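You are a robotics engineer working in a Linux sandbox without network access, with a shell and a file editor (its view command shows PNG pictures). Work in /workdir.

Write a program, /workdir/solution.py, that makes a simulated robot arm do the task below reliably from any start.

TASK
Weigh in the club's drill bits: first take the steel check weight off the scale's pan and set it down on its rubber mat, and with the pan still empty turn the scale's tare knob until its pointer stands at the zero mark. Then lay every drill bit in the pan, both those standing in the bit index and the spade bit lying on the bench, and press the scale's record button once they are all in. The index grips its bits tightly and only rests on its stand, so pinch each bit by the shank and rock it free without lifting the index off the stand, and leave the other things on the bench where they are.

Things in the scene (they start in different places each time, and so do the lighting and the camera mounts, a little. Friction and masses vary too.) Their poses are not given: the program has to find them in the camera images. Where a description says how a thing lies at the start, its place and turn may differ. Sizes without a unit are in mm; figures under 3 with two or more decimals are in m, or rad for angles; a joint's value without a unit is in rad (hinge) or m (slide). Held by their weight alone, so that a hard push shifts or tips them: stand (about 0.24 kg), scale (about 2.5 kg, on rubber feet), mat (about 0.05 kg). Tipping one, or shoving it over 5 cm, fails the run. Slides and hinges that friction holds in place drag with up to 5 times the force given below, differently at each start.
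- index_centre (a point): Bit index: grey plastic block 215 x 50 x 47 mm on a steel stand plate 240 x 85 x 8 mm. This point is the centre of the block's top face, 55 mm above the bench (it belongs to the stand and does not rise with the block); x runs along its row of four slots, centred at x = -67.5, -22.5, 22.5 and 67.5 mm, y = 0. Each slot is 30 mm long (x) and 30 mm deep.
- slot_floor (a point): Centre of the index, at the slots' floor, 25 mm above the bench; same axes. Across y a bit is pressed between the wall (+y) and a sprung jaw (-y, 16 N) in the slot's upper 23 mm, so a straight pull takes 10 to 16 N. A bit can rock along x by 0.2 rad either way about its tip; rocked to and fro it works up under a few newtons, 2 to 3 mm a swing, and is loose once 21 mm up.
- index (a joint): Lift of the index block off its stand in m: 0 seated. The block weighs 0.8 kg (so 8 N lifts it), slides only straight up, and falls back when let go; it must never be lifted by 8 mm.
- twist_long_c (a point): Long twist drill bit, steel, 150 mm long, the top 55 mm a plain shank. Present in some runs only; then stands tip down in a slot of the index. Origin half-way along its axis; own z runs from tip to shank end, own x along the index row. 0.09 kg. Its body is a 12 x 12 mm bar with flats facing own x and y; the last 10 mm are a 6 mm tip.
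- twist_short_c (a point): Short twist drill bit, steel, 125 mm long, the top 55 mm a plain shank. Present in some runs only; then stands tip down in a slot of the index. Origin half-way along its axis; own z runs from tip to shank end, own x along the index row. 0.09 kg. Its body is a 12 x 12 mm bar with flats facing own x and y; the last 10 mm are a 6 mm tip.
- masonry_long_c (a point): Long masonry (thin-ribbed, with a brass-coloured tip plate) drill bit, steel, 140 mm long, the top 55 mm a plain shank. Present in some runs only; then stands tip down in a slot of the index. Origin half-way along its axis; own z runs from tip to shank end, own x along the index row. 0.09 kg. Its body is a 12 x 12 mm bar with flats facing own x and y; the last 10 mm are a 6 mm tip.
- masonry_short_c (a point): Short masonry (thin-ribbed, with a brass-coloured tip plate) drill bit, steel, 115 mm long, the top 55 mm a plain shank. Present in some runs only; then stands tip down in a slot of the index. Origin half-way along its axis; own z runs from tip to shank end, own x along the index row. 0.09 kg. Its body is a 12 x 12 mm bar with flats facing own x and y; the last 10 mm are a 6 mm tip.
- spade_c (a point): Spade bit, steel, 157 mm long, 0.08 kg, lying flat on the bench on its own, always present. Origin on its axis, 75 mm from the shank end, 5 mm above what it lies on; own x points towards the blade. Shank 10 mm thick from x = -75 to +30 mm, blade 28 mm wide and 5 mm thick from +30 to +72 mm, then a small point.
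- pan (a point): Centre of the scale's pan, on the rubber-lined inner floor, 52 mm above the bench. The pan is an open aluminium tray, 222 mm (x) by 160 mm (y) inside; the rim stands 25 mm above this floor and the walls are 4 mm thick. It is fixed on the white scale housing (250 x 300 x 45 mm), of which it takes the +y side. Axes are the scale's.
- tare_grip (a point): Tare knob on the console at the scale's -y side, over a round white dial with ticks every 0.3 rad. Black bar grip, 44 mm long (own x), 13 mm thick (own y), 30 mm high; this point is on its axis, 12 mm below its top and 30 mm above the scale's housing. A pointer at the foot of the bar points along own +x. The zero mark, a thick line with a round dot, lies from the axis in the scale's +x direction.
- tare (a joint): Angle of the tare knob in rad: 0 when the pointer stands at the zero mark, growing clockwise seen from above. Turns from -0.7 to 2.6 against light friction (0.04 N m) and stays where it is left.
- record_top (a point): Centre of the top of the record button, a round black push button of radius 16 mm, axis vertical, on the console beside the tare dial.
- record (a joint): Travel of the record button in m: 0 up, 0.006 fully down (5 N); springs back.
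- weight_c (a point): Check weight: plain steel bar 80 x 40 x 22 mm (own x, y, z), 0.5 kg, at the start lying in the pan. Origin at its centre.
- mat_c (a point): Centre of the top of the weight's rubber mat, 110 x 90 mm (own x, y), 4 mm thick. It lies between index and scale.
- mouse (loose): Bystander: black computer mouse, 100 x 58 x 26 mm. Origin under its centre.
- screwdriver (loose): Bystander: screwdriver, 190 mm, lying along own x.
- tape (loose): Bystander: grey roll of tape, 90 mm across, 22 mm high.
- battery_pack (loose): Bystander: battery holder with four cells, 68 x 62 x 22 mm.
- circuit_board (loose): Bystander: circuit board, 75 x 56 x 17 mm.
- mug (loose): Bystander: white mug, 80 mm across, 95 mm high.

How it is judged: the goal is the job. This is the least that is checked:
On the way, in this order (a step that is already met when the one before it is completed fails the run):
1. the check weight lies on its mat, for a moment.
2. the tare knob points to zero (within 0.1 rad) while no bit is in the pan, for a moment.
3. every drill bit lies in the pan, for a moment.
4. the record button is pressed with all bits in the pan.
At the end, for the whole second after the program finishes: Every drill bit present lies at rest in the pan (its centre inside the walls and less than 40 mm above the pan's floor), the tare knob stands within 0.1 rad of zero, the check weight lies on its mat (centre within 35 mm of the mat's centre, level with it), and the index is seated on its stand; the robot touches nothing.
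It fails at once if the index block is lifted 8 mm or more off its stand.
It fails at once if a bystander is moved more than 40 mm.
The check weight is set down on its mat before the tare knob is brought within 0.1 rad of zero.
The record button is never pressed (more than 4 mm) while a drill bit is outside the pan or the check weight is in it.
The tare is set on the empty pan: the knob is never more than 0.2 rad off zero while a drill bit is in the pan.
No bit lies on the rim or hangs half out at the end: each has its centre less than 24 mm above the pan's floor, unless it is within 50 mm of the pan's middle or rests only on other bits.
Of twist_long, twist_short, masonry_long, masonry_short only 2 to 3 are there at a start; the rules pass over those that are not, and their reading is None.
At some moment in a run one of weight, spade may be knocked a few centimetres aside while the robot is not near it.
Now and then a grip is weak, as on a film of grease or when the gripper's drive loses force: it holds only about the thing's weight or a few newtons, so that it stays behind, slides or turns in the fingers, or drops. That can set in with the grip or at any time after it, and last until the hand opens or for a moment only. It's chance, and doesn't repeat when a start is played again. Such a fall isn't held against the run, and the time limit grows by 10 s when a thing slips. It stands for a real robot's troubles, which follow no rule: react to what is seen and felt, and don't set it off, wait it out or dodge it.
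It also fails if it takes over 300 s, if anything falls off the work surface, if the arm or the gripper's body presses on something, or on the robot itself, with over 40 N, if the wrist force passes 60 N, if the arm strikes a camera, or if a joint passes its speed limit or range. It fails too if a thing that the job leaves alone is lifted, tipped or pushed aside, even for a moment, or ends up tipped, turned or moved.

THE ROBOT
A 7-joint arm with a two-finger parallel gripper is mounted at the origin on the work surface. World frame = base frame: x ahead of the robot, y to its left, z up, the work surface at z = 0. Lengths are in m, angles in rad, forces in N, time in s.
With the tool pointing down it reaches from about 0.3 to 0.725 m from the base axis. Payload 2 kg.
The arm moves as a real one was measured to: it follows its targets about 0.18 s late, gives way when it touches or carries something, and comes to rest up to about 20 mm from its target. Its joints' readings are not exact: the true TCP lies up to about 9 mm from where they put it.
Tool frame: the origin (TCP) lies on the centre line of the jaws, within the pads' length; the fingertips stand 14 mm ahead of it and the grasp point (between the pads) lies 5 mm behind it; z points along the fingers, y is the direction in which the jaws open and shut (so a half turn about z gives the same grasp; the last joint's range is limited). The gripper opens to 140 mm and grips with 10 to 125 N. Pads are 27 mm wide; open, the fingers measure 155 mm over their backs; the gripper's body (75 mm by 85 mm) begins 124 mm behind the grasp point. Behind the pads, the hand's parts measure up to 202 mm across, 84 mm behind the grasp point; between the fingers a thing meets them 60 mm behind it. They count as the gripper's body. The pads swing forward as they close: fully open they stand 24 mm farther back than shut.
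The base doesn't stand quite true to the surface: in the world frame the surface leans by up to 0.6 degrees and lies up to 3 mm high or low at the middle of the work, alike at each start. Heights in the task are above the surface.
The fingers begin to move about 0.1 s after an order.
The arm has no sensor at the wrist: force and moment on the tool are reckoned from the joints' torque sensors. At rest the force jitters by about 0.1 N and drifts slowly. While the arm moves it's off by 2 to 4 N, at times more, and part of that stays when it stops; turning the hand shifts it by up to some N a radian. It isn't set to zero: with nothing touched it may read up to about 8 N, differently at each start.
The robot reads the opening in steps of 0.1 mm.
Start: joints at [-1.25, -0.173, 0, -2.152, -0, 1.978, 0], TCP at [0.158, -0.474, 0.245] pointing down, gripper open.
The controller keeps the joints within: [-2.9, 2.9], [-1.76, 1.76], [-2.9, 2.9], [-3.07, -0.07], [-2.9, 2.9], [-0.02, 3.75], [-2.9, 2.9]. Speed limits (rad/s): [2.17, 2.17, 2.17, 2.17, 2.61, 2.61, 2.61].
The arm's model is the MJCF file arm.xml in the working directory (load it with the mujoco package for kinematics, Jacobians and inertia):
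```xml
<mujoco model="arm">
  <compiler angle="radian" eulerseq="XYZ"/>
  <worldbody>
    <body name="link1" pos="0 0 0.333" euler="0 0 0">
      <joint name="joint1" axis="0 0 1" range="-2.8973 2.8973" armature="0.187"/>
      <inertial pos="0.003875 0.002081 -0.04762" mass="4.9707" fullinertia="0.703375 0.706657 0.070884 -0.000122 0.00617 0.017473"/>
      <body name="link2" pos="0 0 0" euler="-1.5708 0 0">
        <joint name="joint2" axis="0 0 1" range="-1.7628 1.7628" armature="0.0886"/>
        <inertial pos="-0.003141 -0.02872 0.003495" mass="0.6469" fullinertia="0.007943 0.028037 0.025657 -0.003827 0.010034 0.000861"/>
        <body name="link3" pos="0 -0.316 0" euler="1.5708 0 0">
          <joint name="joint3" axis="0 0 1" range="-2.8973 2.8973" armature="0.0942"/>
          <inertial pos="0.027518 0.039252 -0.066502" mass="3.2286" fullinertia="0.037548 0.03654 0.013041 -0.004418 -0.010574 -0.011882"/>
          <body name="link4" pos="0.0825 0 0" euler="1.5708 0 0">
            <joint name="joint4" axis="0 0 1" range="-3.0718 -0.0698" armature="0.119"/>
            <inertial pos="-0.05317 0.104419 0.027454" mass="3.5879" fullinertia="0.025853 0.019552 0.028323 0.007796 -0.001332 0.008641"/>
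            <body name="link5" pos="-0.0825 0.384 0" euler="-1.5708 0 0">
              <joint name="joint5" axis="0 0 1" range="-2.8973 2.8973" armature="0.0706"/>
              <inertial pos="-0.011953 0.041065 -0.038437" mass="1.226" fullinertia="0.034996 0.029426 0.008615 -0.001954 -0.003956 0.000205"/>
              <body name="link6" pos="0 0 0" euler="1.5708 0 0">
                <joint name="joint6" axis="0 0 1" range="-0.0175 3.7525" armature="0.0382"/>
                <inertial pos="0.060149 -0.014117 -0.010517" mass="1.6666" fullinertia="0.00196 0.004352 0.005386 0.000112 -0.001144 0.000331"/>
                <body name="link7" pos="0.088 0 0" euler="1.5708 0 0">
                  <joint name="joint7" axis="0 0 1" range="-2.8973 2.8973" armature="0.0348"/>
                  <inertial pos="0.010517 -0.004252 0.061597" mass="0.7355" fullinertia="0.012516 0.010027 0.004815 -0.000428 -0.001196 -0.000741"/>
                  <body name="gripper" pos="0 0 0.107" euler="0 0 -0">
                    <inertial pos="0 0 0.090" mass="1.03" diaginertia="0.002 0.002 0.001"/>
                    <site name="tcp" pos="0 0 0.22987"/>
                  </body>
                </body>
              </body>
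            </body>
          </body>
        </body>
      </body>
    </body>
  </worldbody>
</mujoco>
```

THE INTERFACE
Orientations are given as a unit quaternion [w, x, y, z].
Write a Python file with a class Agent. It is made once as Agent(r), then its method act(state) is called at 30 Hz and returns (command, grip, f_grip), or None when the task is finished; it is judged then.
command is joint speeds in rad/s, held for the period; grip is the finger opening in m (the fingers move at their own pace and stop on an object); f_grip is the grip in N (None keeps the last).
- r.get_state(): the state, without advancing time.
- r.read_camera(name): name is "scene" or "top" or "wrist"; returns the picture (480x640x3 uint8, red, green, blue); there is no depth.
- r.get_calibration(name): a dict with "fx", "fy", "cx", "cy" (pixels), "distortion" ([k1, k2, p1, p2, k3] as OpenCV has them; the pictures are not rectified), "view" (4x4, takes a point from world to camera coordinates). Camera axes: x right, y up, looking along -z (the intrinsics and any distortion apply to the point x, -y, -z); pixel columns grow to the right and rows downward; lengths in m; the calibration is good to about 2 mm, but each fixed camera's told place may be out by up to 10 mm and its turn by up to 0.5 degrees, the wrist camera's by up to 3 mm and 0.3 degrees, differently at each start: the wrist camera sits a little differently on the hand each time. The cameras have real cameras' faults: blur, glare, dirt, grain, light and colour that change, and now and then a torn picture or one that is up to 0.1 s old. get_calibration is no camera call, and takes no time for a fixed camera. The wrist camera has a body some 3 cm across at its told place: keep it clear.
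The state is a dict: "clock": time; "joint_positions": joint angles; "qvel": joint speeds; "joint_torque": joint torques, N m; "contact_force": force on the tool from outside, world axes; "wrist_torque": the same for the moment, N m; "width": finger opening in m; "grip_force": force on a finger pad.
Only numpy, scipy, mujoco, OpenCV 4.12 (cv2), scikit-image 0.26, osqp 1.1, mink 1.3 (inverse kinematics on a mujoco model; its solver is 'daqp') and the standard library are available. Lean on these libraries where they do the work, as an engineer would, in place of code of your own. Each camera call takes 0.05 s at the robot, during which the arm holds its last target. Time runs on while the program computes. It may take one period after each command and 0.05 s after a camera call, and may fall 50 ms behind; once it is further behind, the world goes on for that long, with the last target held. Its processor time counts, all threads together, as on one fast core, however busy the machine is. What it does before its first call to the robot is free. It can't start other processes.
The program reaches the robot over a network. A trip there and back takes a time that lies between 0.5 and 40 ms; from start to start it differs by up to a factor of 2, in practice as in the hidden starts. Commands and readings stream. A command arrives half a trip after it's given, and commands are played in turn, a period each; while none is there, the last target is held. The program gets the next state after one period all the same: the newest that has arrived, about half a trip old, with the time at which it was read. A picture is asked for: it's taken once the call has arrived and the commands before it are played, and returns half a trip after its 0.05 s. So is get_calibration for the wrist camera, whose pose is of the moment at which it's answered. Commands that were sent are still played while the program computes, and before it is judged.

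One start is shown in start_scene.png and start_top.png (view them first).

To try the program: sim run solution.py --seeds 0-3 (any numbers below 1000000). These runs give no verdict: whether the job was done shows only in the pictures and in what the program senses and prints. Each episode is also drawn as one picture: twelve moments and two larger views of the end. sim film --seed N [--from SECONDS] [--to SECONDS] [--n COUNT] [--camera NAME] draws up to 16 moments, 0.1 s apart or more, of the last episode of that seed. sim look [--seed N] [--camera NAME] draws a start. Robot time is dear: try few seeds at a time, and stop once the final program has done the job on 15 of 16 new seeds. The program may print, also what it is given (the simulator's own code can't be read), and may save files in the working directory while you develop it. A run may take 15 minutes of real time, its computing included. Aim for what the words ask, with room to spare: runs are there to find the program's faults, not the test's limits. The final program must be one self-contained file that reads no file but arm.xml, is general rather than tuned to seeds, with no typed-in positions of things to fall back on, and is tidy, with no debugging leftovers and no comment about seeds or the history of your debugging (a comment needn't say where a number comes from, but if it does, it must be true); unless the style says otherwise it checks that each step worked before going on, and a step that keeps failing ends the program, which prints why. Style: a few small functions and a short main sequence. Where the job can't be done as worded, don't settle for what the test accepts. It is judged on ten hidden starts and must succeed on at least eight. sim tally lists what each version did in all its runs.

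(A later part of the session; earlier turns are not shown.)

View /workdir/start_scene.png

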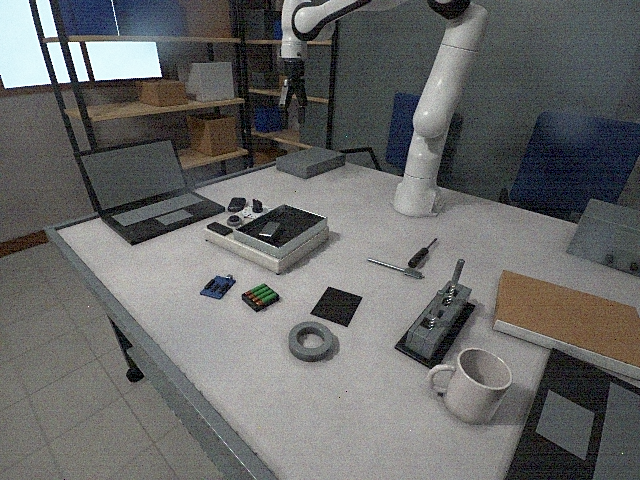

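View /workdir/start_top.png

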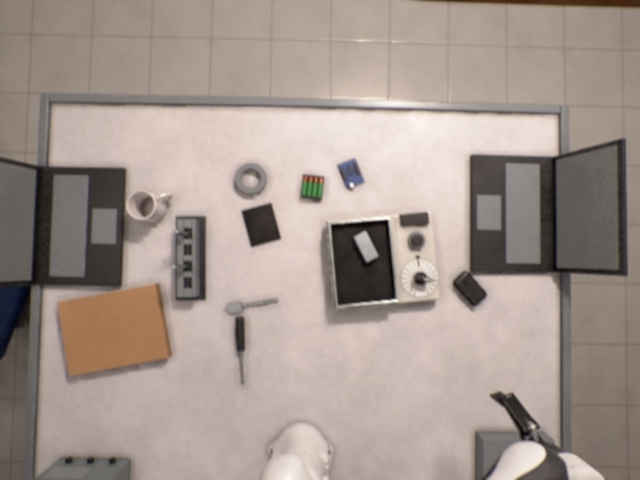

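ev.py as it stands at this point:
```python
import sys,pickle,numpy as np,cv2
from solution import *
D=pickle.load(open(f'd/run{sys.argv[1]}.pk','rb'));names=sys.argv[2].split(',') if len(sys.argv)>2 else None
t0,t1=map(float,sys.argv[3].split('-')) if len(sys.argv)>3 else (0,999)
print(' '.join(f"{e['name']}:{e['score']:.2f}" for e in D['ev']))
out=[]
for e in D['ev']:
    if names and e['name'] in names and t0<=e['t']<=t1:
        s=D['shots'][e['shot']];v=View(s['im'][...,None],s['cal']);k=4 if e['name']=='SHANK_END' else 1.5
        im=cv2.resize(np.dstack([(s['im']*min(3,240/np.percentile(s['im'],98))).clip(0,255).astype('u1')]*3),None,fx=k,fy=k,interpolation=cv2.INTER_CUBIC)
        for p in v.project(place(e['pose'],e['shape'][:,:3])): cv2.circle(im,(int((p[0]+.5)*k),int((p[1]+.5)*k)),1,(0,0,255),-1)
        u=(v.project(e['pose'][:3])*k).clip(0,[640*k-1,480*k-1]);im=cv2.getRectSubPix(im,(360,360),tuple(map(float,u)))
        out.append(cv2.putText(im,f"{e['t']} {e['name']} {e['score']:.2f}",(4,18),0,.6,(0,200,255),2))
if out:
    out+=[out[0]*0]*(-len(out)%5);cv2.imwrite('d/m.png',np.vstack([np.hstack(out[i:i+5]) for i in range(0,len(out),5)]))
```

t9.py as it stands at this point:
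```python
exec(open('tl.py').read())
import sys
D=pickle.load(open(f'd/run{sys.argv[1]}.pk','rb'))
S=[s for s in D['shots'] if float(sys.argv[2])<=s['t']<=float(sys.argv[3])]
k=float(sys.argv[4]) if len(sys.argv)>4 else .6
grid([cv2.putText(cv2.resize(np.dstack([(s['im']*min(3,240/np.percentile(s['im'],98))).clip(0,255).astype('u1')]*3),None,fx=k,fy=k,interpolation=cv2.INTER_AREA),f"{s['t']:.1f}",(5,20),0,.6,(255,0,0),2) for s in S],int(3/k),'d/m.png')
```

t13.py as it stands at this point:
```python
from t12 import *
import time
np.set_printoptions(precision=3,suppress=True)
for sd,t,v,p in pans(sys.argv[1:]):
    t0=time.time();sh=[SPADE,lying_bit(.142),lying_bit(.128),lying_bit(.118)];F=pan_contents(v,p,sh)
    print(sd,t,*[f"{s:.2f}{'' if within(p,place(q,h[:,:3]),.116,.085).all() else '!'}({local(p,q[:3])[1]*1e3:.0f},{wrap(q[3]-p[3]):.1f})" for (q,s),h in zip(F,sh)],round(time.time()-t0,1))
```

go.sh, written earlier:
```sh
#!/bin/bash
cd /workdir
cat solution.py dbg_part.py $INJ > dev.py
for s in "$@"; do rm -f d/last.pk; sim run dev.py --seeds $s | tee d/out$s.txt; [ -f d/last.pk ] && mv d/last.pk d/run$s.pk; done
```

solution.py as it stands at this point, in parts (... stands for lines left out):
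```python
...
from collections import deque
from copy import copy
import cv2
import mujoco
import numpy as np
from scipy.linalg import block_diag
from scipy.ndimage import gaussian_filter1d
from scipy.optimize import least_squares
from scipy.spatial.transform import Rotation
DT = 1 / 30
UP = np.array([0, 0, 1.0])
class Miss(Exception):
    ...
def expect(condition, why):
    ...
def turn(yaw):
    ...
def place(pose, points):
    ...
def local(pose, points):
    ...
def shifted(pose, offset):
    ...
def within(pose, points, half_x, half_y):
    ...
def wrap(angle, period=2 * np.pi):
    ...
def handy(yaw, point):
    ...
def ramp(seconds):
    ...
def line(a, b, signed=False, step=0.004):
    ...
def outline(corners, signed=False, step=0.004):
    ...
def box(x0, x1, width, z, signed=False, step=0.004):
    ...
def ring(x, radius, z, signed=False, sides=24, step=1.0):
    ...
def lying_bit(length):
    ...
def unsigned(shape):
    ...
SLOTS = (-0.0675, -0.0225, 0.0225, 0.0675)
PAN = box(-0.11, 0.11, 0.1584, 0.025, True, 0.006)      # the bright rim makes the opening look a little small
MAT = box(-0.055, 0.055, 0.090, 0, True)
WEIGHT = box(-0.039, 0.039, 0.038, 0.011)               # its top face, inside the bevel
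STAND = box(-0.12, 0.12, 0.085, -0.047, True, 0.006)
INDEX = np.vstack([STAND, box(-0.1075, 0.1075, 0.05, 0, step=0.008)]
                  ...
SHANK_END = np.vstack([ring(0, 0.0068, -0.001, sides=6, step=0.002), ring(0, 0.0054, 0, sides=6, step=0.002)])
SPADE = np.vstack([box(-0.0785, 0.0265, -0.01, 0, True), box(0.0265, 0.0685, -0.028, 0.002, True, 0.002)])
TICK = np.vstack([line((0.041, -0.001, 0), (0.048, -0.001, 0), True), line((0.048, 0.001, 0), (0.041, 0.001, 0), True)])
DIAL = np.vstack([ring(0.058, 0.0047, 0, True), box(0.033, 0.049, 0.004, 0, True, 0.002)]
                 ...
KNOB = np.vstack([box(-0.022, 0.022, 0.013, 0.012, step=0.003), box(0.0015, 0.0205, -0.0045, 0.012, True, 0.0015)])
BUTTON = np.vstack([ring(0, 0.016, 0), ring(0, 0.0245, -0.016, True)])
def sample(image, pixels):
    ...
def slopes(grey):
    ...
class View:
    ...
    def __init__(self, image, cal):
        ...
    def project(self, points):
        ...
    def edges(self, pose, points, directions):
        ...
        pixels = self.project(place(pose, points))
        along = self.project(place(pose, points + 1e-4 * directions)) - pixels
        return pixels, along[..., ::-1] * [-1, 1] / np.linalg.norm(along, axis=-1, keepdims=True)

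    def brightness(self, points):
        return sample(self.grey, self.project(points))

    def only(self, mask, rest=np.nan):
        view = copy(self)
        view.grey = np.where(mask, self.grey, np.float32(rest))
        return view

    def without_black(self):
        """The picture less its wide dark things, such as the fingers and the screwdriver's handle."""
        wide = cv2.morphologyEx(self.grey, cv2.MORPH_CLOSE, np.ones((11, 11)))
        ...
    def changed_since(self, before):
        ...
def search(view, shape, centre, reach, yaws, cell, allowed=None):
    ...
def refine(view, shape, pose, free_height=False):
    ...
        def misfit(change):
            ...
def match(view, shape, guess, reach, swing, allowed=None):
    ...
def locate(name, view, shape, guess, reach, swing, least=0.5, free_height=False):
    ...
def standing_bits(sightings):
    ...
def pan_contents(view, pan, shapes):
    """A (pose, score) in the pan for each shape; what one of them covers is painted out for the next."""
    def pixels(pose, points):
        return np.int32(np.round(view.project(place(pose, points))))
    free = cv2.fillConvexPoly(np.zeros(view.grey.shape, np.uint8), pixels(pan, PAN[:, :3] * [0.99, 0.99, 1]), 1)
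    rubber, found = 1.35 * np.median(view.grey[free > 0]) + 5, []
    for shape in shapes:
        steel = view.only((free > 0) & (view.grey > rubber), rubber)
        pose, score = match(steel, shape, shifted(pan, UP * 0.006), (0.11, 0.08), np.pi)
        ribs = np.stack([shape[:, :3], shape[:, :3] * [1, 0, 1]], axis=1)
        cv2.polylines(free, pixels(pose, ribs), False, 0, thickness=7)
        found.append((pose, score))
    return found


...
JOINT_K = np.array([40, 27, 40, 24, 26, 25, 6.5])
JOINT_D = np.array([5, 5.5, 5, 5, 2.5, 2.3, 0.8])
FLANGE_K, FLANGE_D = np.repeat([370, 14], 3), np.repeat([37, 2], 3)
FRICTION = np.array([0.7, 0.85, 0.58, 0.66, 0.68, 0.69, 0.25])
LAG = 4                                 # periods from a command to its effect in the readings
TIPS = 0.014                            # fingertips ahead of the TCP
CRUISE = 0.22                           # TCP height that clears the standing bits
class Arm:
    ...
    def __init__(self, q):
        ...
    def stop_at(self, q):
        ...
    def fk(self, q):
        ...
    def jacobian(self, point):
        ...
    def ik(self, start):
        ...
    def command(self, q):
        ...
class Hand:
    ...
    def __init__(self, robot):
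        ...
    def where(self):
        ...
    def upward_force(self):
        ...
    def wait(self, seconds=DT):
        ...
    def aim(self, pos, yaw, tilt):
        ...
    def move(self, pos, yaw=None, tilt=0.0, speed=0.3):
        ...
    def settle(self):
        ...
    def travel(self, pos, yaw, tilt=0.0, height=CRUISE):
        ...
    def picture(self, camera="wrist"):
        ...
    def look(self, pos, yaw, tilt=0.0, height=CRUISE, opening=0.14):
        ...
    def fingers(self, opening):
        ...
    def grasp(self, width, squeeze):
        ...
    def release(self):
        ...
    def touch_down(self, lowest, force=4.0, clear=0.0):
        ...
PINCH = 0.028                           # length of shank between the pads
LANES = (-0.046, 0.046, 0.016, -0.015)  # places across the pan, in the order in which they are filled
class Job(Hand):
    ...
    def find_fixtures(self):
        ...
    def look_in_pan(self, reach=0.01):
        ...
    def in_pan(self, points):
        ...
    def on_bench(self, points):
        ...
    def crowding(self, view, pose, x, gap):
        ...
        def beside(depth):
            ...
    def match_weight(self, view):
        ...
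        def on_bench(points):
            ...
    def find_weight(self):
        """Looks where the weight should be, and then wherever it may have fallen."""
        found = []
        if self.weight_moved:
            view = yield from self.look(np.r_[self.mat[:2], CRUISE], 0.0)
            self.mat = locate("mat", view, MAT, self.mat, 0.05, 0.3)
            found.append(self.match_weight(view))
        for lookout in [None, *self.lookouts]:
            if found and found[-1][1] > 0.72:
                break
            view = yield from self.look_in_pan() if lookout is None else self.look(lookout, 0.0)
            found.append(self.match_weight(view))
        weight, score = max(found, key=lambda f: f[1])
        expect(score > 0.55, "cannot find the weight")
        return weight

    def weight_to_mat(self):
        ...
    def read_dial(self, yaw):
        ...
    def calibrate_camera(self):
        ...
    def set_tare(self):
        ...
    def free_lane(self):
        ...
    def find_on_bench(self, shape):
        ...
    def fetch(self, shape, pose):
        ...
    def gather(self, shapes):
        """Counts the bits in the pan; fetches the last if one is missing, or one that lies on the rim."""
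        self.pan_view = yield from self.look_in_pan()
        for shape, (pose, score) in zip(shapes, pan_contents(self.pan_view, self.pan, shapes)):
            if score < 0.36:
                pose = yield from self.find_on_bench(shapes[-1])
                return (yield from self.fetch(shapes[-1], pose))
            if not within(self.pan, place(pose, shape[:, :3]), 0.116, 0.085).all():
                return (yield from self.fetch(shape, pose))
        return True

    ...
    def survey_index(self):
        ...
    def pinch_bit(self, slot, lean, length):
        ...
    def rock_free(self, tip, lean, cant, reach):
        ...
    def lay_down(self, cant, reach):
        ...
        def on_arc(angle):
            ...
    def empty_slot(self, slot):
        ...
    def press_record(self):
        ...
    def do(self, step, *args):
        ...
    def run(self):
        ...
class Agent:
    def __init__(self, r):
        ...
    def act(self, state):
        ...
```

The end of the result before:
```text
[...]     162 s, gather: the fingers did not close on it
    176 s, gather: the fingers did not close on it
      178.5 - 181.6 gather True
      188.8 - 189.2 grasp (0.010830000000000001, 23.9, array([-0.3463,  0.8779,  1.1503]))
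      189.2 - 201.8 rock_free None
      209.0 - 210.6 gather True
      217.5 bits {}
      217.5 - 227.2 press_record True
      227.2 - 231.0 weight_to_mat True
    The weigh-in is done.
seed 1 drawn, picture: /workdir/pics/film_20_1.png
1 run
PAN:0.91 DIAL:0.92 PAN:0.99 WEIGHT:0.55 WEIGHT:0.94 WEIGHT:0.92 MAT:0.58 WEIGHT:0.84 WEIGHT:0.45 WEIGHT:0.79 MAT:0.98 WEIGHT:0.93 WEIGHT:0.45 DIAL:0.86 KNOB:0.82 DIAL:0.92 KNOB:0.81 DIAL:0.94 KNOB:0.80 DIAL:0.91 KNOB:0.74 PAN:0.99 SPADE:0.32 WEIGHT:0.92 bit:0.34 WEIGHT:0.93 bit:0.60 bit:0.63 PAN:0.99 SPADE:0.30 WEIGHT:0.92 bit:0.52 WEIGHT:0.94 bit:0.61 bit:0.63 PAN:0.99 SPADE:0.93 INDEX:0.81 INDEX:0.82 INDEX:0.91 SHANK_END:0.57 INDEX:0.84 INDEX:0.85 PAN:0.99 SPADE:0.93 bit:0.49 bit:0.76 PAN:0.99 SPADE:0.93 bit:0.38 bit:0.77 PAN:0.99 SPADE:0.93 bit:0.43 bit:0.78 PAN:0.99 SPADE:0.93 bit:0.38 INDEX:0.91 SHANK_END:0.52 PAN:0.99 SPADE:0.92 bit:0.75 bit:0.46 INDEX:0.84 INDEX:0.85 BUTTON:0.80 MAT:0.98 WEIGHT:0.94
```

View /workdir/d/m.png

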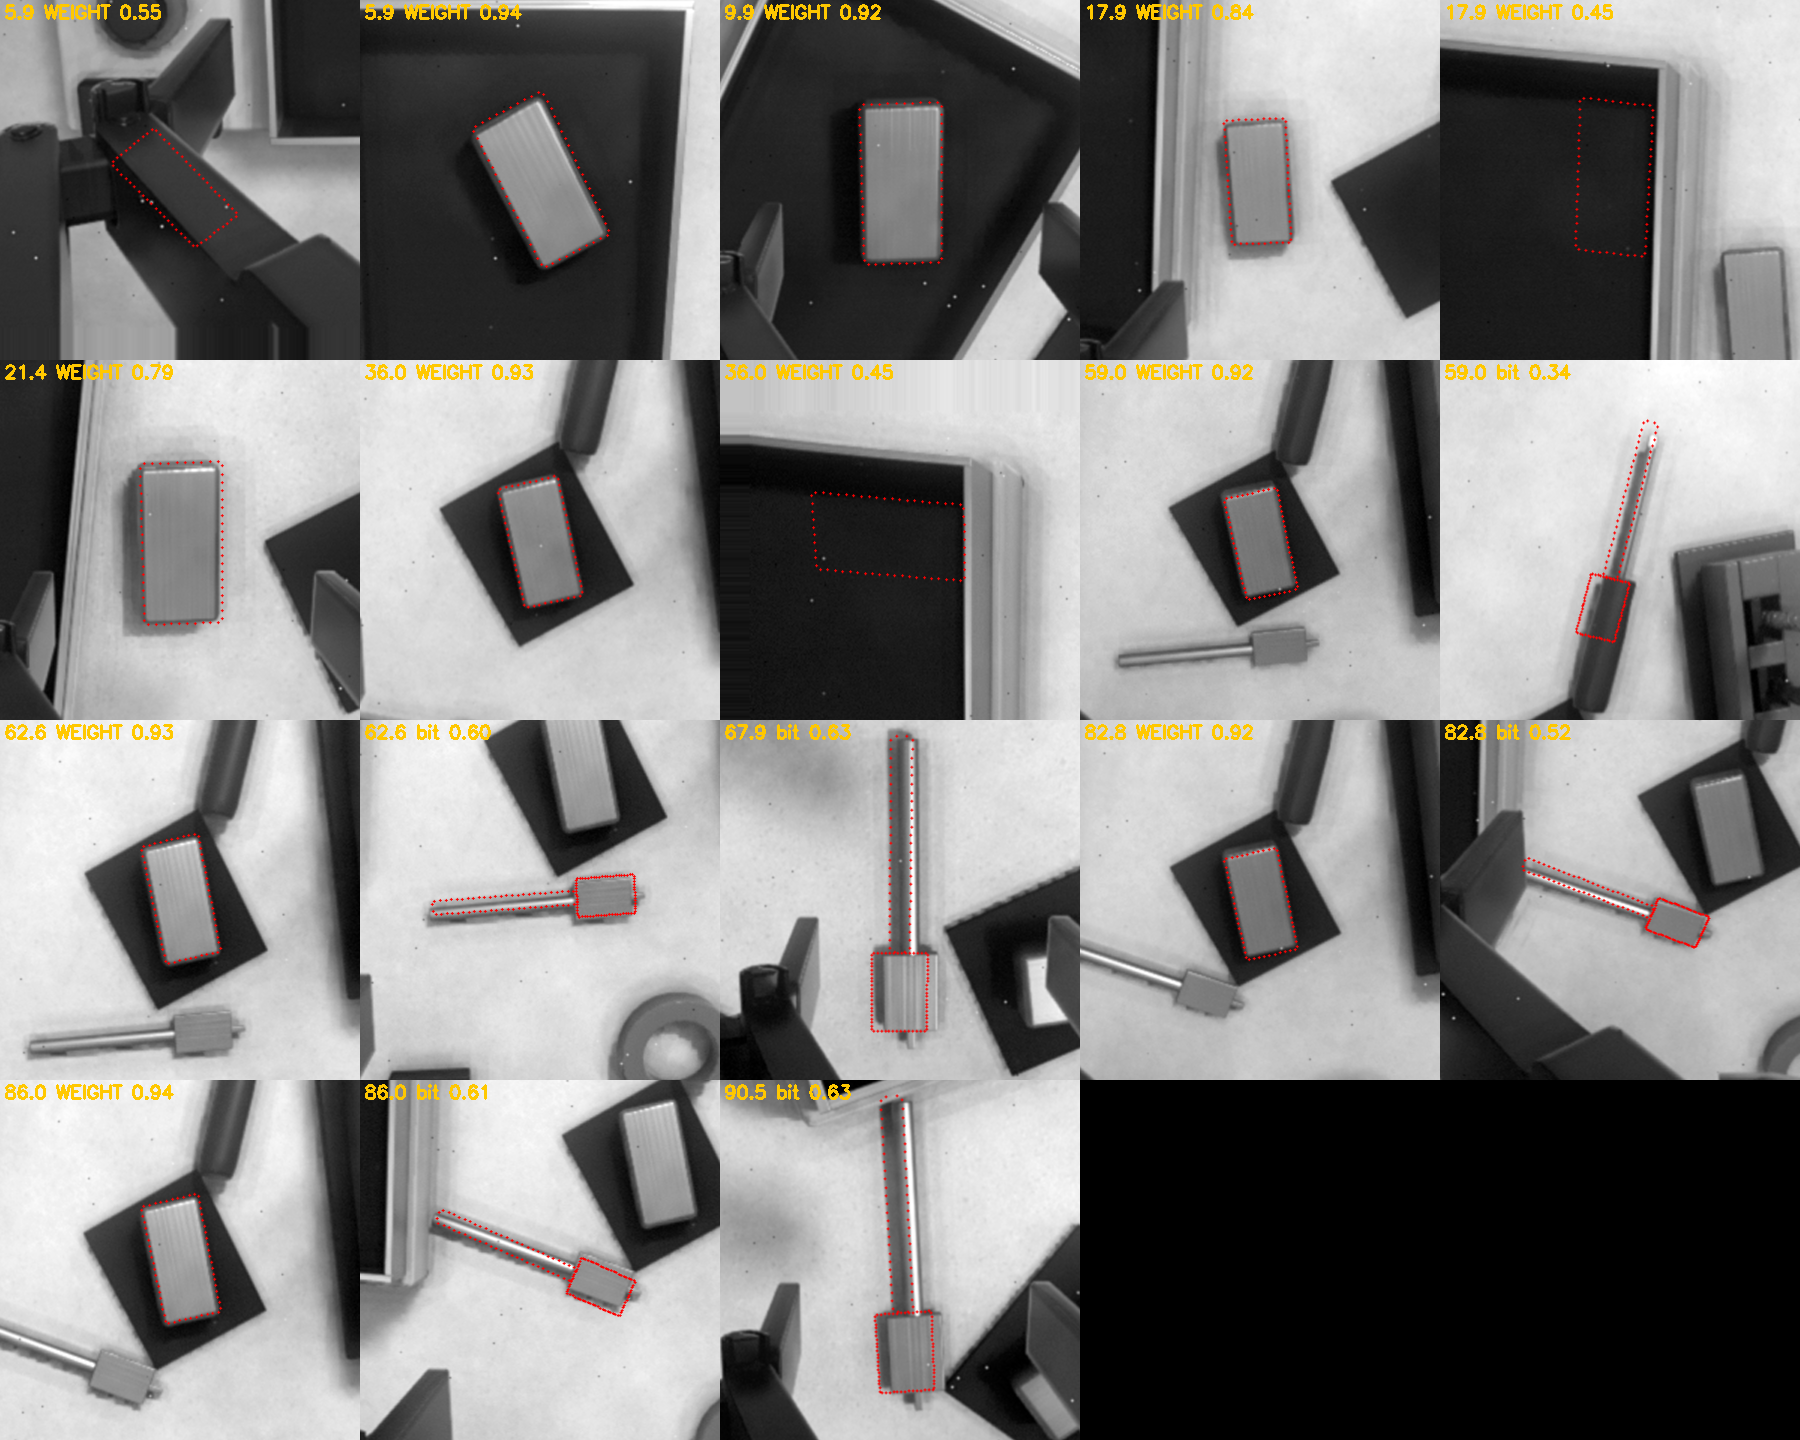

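```bash
cd /workdir; python ev.py 1 bit,SPADE 135-212 >/dev/null; cp d/m.png d/m2.png; python t9.py 1 130 146 1
```

View /workdir/d/m2.png

View /workdir/d/m.png

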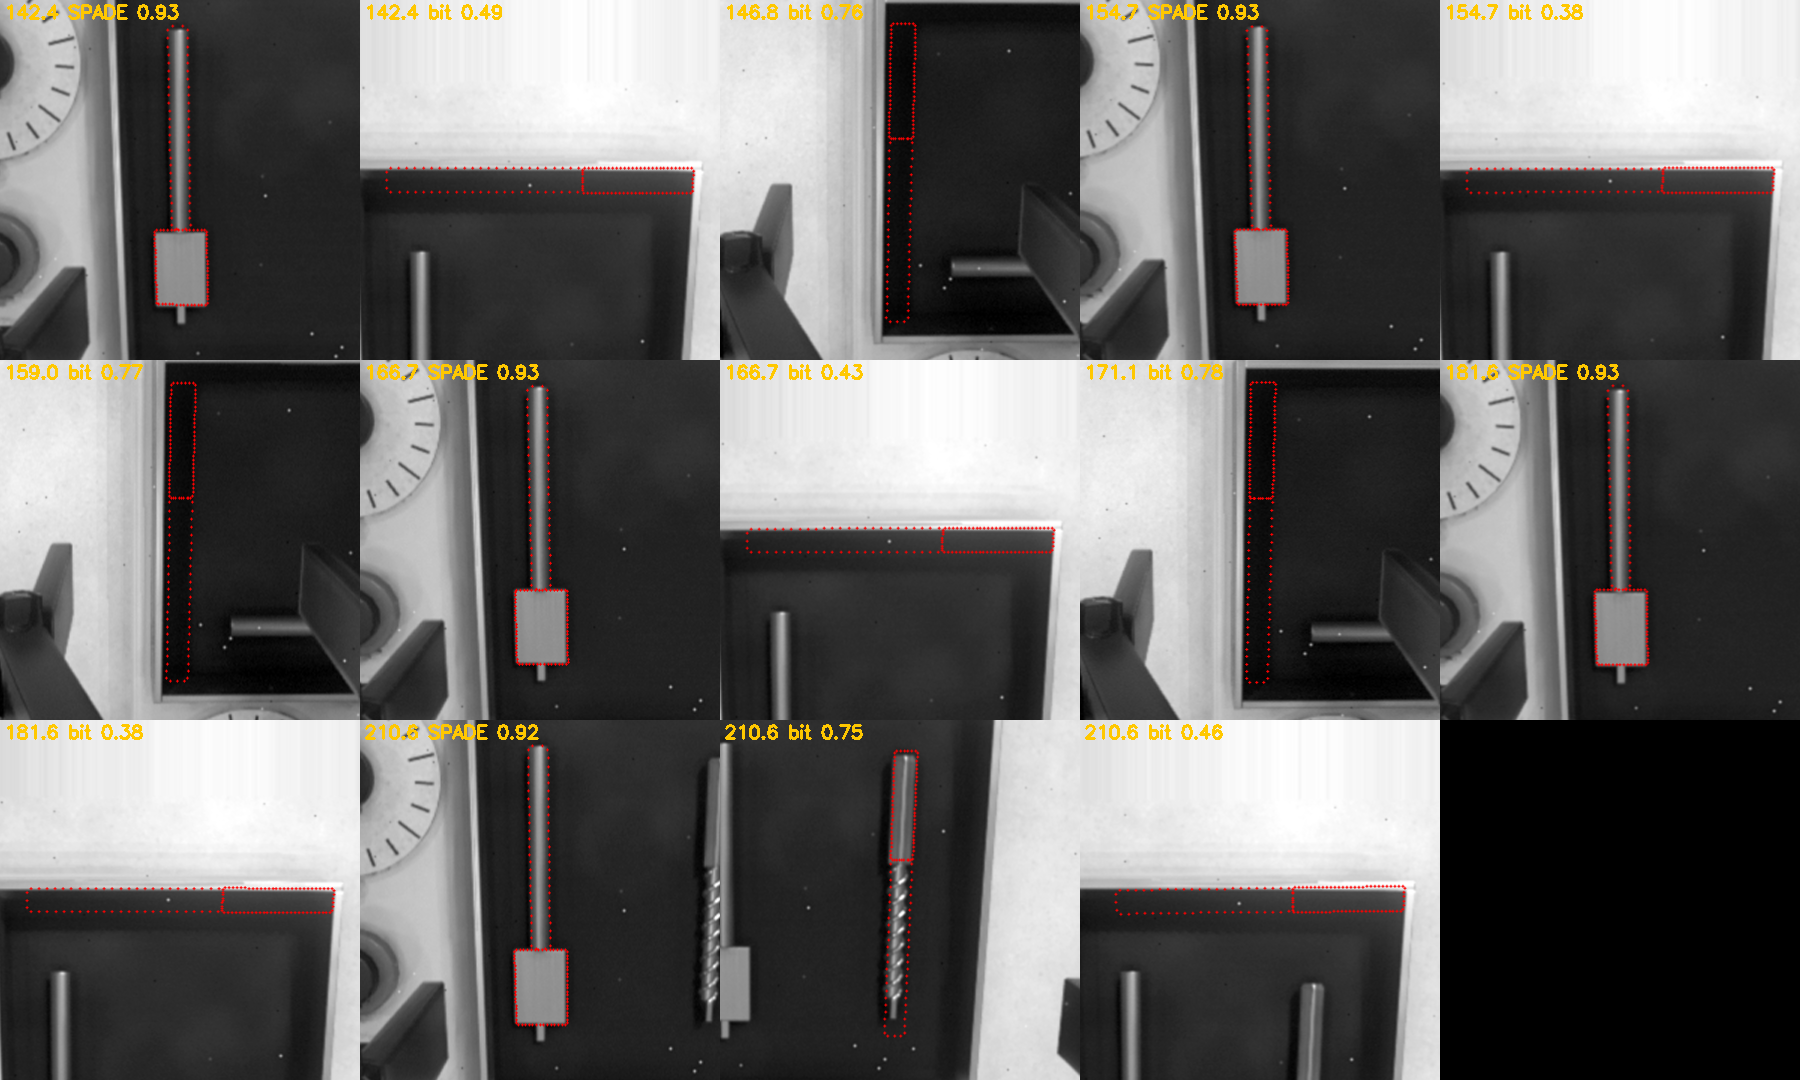

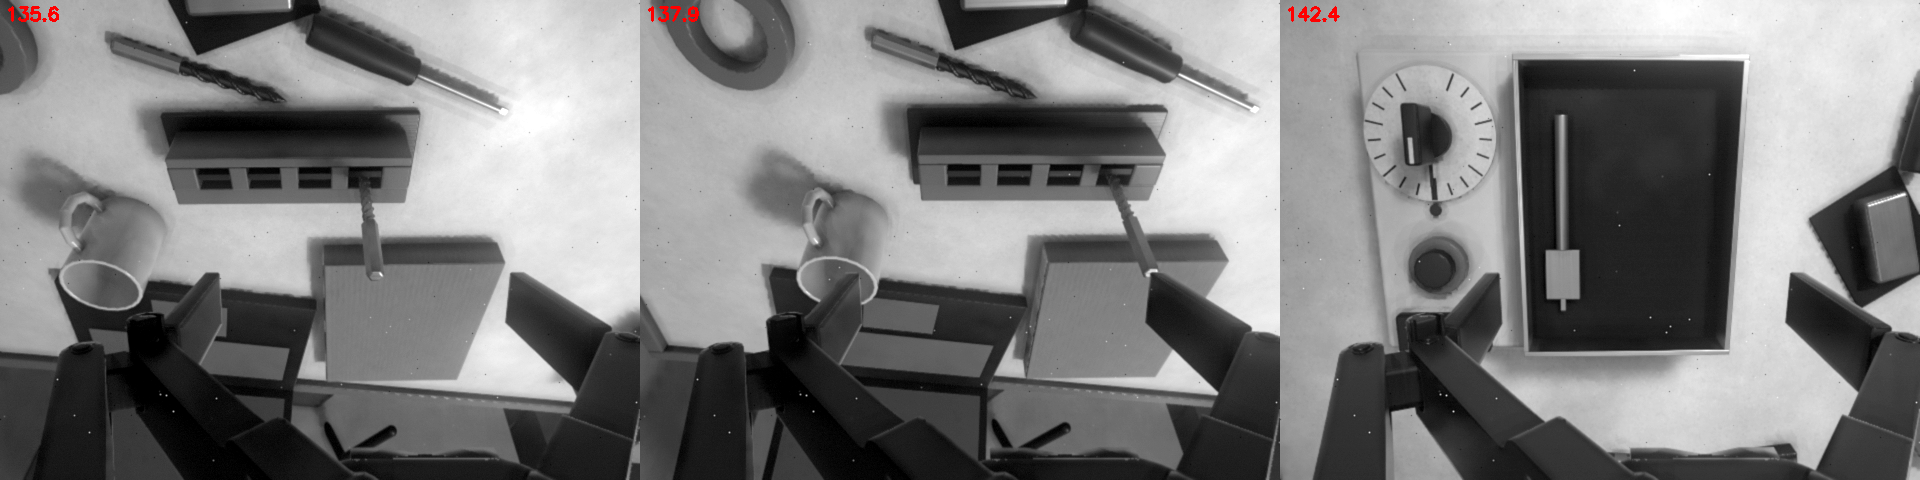

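```bash
cd /workdir; python - <<'E'
s=open('solution.py').read()
a=s.index('    rubber, found = 1.35');b=s.index('        pose, score = match(steel')
s=s[:a]+'''    glare = cv2.morphologyEx(view.grey, cv2.MORPH_OPEN, np.ones((45, 45)))
    rubber = 1.35 * np.maximum(glare, np.median(view.grey[free > 0])) + 5
    steel, found = copy(view), []
    for shape in shapes:
        steel.grey = 50 * np.maximum(view.grey / rubber * free, 1)
'''+s[b:]
s=s.replace('''    def only(self, mask, rest=np.nan):
        view = copy(self)
        view.grey = np.where(mask, self.grey, np.float32(rest))''','''    def only(self, mask):
        view = copy(self)
        view.grey = np.where(mask, self.grey, np.float32(np.nan))''')
s=s.replace('locate("mat", view, MAT, self.mat, 0.05, 0.3)','locate("mat", view, MAT, self.mat, 0.05, np.pi / 2)')
open('solution.py','w').write(s)
E
python t13.py 0 23 13 5 9 33 1
```

```text
0 39.7 0.07!(28,0.5) 0.05(-13,1.7) 0.05!(12,0.8) 0.04!(68,0.6) 1.6
0 65.0 0.93(-56,0.0) 0.10!(-46,2.6) 0.10!(43,1.1) 0.05!(54,1.0) 2.4
0 100.8 0.93(-56,0.0) 0.79(-19,0.0) 0.10!(41,0.8) 0.09!(-55,-3.0) 2.7
0 140.2 0.92(-56,0.0) 0.79(-19,0.0) 0.64(13,0.0) 0.11!(39,1.1) 1.7
0 181.7 0.93(-56,0.0) 0.80(-19,0.0) 0.74(44,0.0) 0.67(12,0.0) 1.7
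23 38.9 0.07!(29,0.5) 0.05(2,-1.6) 0.05!(-0,-0.6) 0.05!(70,0.7) 2.7
23 62.8 0.91(44,0.0) 0.13!(63,1.8) 0.08!(43,1.1) 0.05!(6,1.1) 2.7
23 99.6 0.91(44,0.0) 0.76(-55,0.0) 0.14!(56,1.7) 0.09!(40,1.1) 2.6
23 129.5 0.92(44,0.0) 0.77(-55,0.0) 0.65(-23,-0.1) 0.12!(36,-1.4) 2.1
13 38.8 0.13!(-71,0.0) 0.11!(52,1.2) 0.06(-4,0.1) 0.06!(68,1.6) 2.4
13 65.6 0.92(-56,0.0) 0.14!(-46,2.6) 0.12!(42,1.1) 0.09(-77,3.1) 2.2
13 101.2 0.92(-56,0.0) 0.82(12,0.0) 0.13!(-43,1.6) 0.11!(37,1.1) 2.3
13 130.4 0.92(-56,0.0) 0.82(12,-0.0) 0.72(44,-0.0) 0.13!(-53,2.7) 1.6
5 38.9 0.10!(29,0.5) 0.07!(-64,1.4) 0.07!(-33,1.9) 0.06!(69,1.6) 3.1
5 63.5 0.91(-55,-3.1) 0.14!(-35,1.8) 0.12!(42,1.1) 0.08(-17,-0.7) 3.2
5 97.8 0.91(-69,3.1) 0.61(11,-0.0) 0.14!(-74,-1.6) 0.13!(39,1.1) 1.8
5 142.0 0.91(-69,3.1) 0.71(45,-0.0) 0.65(11,0.0) 0.13!(-70,-1.6) 2.2
9 53.9 0.06!(29,0.5) 0.04!(-14,-1.0) 0.05(9,-1.4) 0.04!(60,-2.0) 1.5
9 77.2 0.82!(51,3.0) 0.08!(-33,-1.9) 0.05(1,1.0) 0.04!(56,1.6) 2.1
9 93.2 0.89(-55,-3.1) 0.12!(-75,-1.5) 0.09!(44,1.2) 0.05!(5,1.1) 2.0
9 131.5 0.89(-55,-3.1) 0.12!(-75,-1.7) 0.09!(24,-2.1) 0.05!(6,2.7) 2.0
9 142.9 0.90(-55,-3.1) 0.11!(-75,-1.7) 0.10!(41,1.1) 0.05!(65,2.7) 2.4
9 171.5 0.90(-55,-3.1) 0.58(-20,0.0) 0.12!(-42,1.5) 0.10!(38,1.1) 3.3
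9 201.3 0.90(-55,-3.1) 0.66(14,0.0) 0.62(-20,0.0) 0.12!(-63,-1.5) 2.8
33 41.3 0.12!(-16,-1.6) 0.11!(-42,-1.6) 0.08(-17,-0.7) 0.08(-24,1.6) 2.2
33 66.7 0.92(-52,0.0) 0.13!(-32,1.6) 0.11!(23,-2.0) 0.09!(-24,1.6) 1.5
33 103.7 0.93(-52,0.0) 0.12!(-33,1.4) 0.07(-19,1.6) 0.06(-11,-0.7) 2.3
33 125.6 0.93(-52,0.0) 0.66(43,0.0) 0.28!(-25,-1.6) 0.13!(-45,1.8) 1.4
33 158.8 0.93(-52,0.0) 0.80(-9,0.4) 0.70(42,0.0) 0.18(-24,-1.6) 1.9
33 174.6 0.93(-52,0.0) 0.80(12,0.0) 0.70(42,0.0) 0.36(-23,-1.6) 2.3
33 205.0 0.93(-52,0.0) 0.80(12,0.0) 0.76(-21,0.0) 0.71(42,0.0) 2.3
1 55.6 0.09!(25,0.5) 0.08!(-15,1.8) 0.06!(13,2.1) 0.06(66,0.2) 2.7
1 79.5 0.08!(30,0.5) 0.06(-13,1.8) 0.06!(75,1.6) 0.05!(-3,-2.5) 2.4
1 104.6 0.93(-51,0.0) 0.12!(-38,2.3) 0.12!(47,1.1) 0.06!(-40,0.9) 2.4
1 142.4 0.93(-51,0.0) 0.12!(-32,1.4) 0.08(-17,-0.7) 0.06!(11,1.9) 2.2
1 154.7 0.93(-51,0.0) 0.12!(-32,1.4) 0.08!(-72,1.7) 0.07!(59,1.7) 2.6
1 166.7 0.93(-51,0.0) 0.12!(53,1.2) 0.11!(-44,2.4) 0.06(-13,-0.7) 2.0
1 181.6 0.93(-51,0.0) 0.13!(-32,1.4) 0.07!(57,2.5) 0.06(28,2.4) 2.7
1 210.6 0.92(-51,0.0) 0.77(41,0.0) 0.12!(44,0.8) 0.10!(-50,-3.1) 3.4
```

```bash
cd /workdir; python - <<'E'
s=open('solution.py').read()
s=s.replace("ribs = np.stack([shape[:, :3], shape[:, :3] * [1, 0, 1]], axis=1)","ribs = np.stack([shape[:, :3] * [1.06, 1.1, 1], shape[:, :3] * [1, 0, 1]], axis=1)").replace("if score < 0.36:","if score < 0.42:")
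open('solution.py','w').write(s)
E
python t13.py 33 5 | cut -c1-110
(echo 'PLAN=[("b",.9),("b",.2)]'; cat inj.py) > i1.py; INJ=i1.py ./go.sh 1 | grep -v "read_dial\|touch_down\|pinch_bit"; python ev.py 1 bit 70-300
```

View /workdir/d/m.png

```text
33 41.3 0.12!(-16,-1.6) 0.11!(-42,-1.6) 0.08(-17,-0.7) 0.08!(-24,1.7) 3.2
33 66.7 0.92(-52,0.0) 0.11!(-29,-2.0) 0.09!(-54,-2.8) 0.08(-75,3.1) 2.9
33 103.7 0.93(-52,0.0) 0.10(-15,-2.3) 0.09!(-46,2.4) 0.06(-77,3.1) 2.6
33 125.6 0.93(-52,0.0) 0.66(43,0.0) 0.28!(-29,-1.6) 0.11!(-24,1.7) 3.2
33 158.8 0.93(-52,0.0) 0.80(-9,0.4) 0.70(42,0.0) 0.18(-25,-1.6) 3.0
33 174.6 0.93(-52,0.0) 0.80(12,0.0) 0.70(42,0.0) 0.36!(35,1.5) 2.9
33 205.0 0.93(-52,0.0) 0.80(12,0.0) 0.76(-21,0.0) 0.71(42,0.0) 2.5
5 38.9 0.10!(29,0.5) 0.07!(-64,1.4) 0.07!(-33,1.9) 0.06!(69,1.6) 2.6
5 63.5 0.91(-55,-3.1) 0.11!(16,-2.0) 0.09!(-42,1.9) 0.08(-17,-0.7) 2.3
5 97.8 0.91(-69,3.1) 0.61(11,-0.0) 0.13!(44,1.1) 0.08!(-53,2.1) 2.0
5 142.0 0.91(-69,3.1) 0.71(45,-0.0) 0.65(11,0.0) 0.13!(39,1.2) 2.7
seed 1: ran (226.71 s, 13.69 s of it while the program computed)
  peaks (forces smoothed over 0.04 s; joint_speed as a share of its limit): {'wrist_N': 41.17, 'joint_speed': 0.67}
  printed:
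      13.3 - 13.7 grasp (0.03648, 62.3, array([-0.9367,  2.116 ,  1.567 ]))
      4.3 - 20.9 weight_to_mat None
      20.9 - 21.8 weight_to_mat True
      21.8 - 29.1 calibrate_camera [-0.0003 -0.0019  0.    ]
      32.8 - 33.1 grasp (0.011058, 33.5, array([1.1857, 0.1532, 1.1374]))
      29.1 - 37.2 set_tare None
      37.2 - 38.7 set_tare True
      57.2 - 57.6 grasp (0.007638000000000001, 36.6, array([ 0.8159,  0.0131, -0.9243]))
      38.7 - 66.3 gather None
      66.3 - 67.8 gather True
      74.4 bits {-0.0675: (0.01, 0.142), -0.0225: (0.01, 0.152)}
      81.2 - 81.6 grasp (0.010830000000000001, 23.8, array([-0.7855,  0.9369,  0.8699]))
      81.6 - 94.2 rock_free None
      DROP b 94.2 0.336
    95 s, empty_slot: it slipped from the fingers
      101.2 bits {-0.0675: (0.01, 0.142)}
      120.6 - 120.9 grasp (0.009804, 36.8, array([ 0.9395, -0.0554, -0.8561]))
      101.2 - 128.1 gather None
      128.1 - 129.2 gather True
      136.1 - 136.5 grasp (0.010830000000000001, 23.8, array([-0.4021,  0.7764,  0.7094]))
      136.5 - 149.8 rock_free None
      DROP b 150.7 0.193
    151 s, empty_slot: it slipped from the fingers
      157.5 bits {}
    175 s, gather: the hand ran into something
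      195.4 - 195.8 grasp (0.00969, 36.6, array([ 0.7186,  0.1015, -1.091 ]))
      177.0 - 203.0 gather None
      203.0 - 204.8 gather True
      211.3 bits {}
      211.3 - 221.2 press_record True
      221.2 - 224.8 weight_to_mat True
    The weigh-in is done.
seed 1 drawn, picture: /workdir/pics/film_21_1.png
1 run
PAN:0.91 DIAL:0.92 PAN:0.99 WEIGHT:0.56 WEIGHT:0.94 WEIGHT:0.92 MAT:0.98 WEIGHT:0.93 WEIGHT:0.45 DIAL:0.86 KNOB:0.83 DIAL:0.94 KNOB:0.80 DIAL:0.94 KNOB:0.80 DIAL:0.91 KNOB:0.75 PAN:0.99 SPADE:0.09 WEIGHT:0.90 bit:0.35 WEIGHT:0.93 bit:0.62 bit:0.61 PAN:0.99 SPADE:0.93 INDEX:0.81 INDEX:0.81 INDEX:0.92 SHANK_END:0.59 INDEX:0.84 INDEX:0.85 PAN:0.99 SPADE:0.93 bit:0.10 WEIGHT:0.90 bit:0.74 WEIGHT:0.94 bit:0.76 bit:0.76 PAN:0.99 SPADE:0.94 bit:0.64 INDEX:0.91 SHANK_END:0.53 INDEX:0.84 INDEX:0.86 PAN:0.99 SPADE:0.94 bit:0.65 bit:0.11 WEIGHT:0.91 bit:0.70 WEIGHT:0.93 bit:0.67 bit:0.70 PAN:0.99 SPADE:0.93 bit:0.65 bit:0.12 WEIGHT:0.90 bit:0.65 WEIGHT:0.94 bit:0.66 bit:0.68 PAN:0.99 SPADE:0.94 bit:0.77 bit:0.65 INDEX:0.84 INDEX:0.86 BUTTON:0.85 MAT:0.98 WEIGHT:0.93
```

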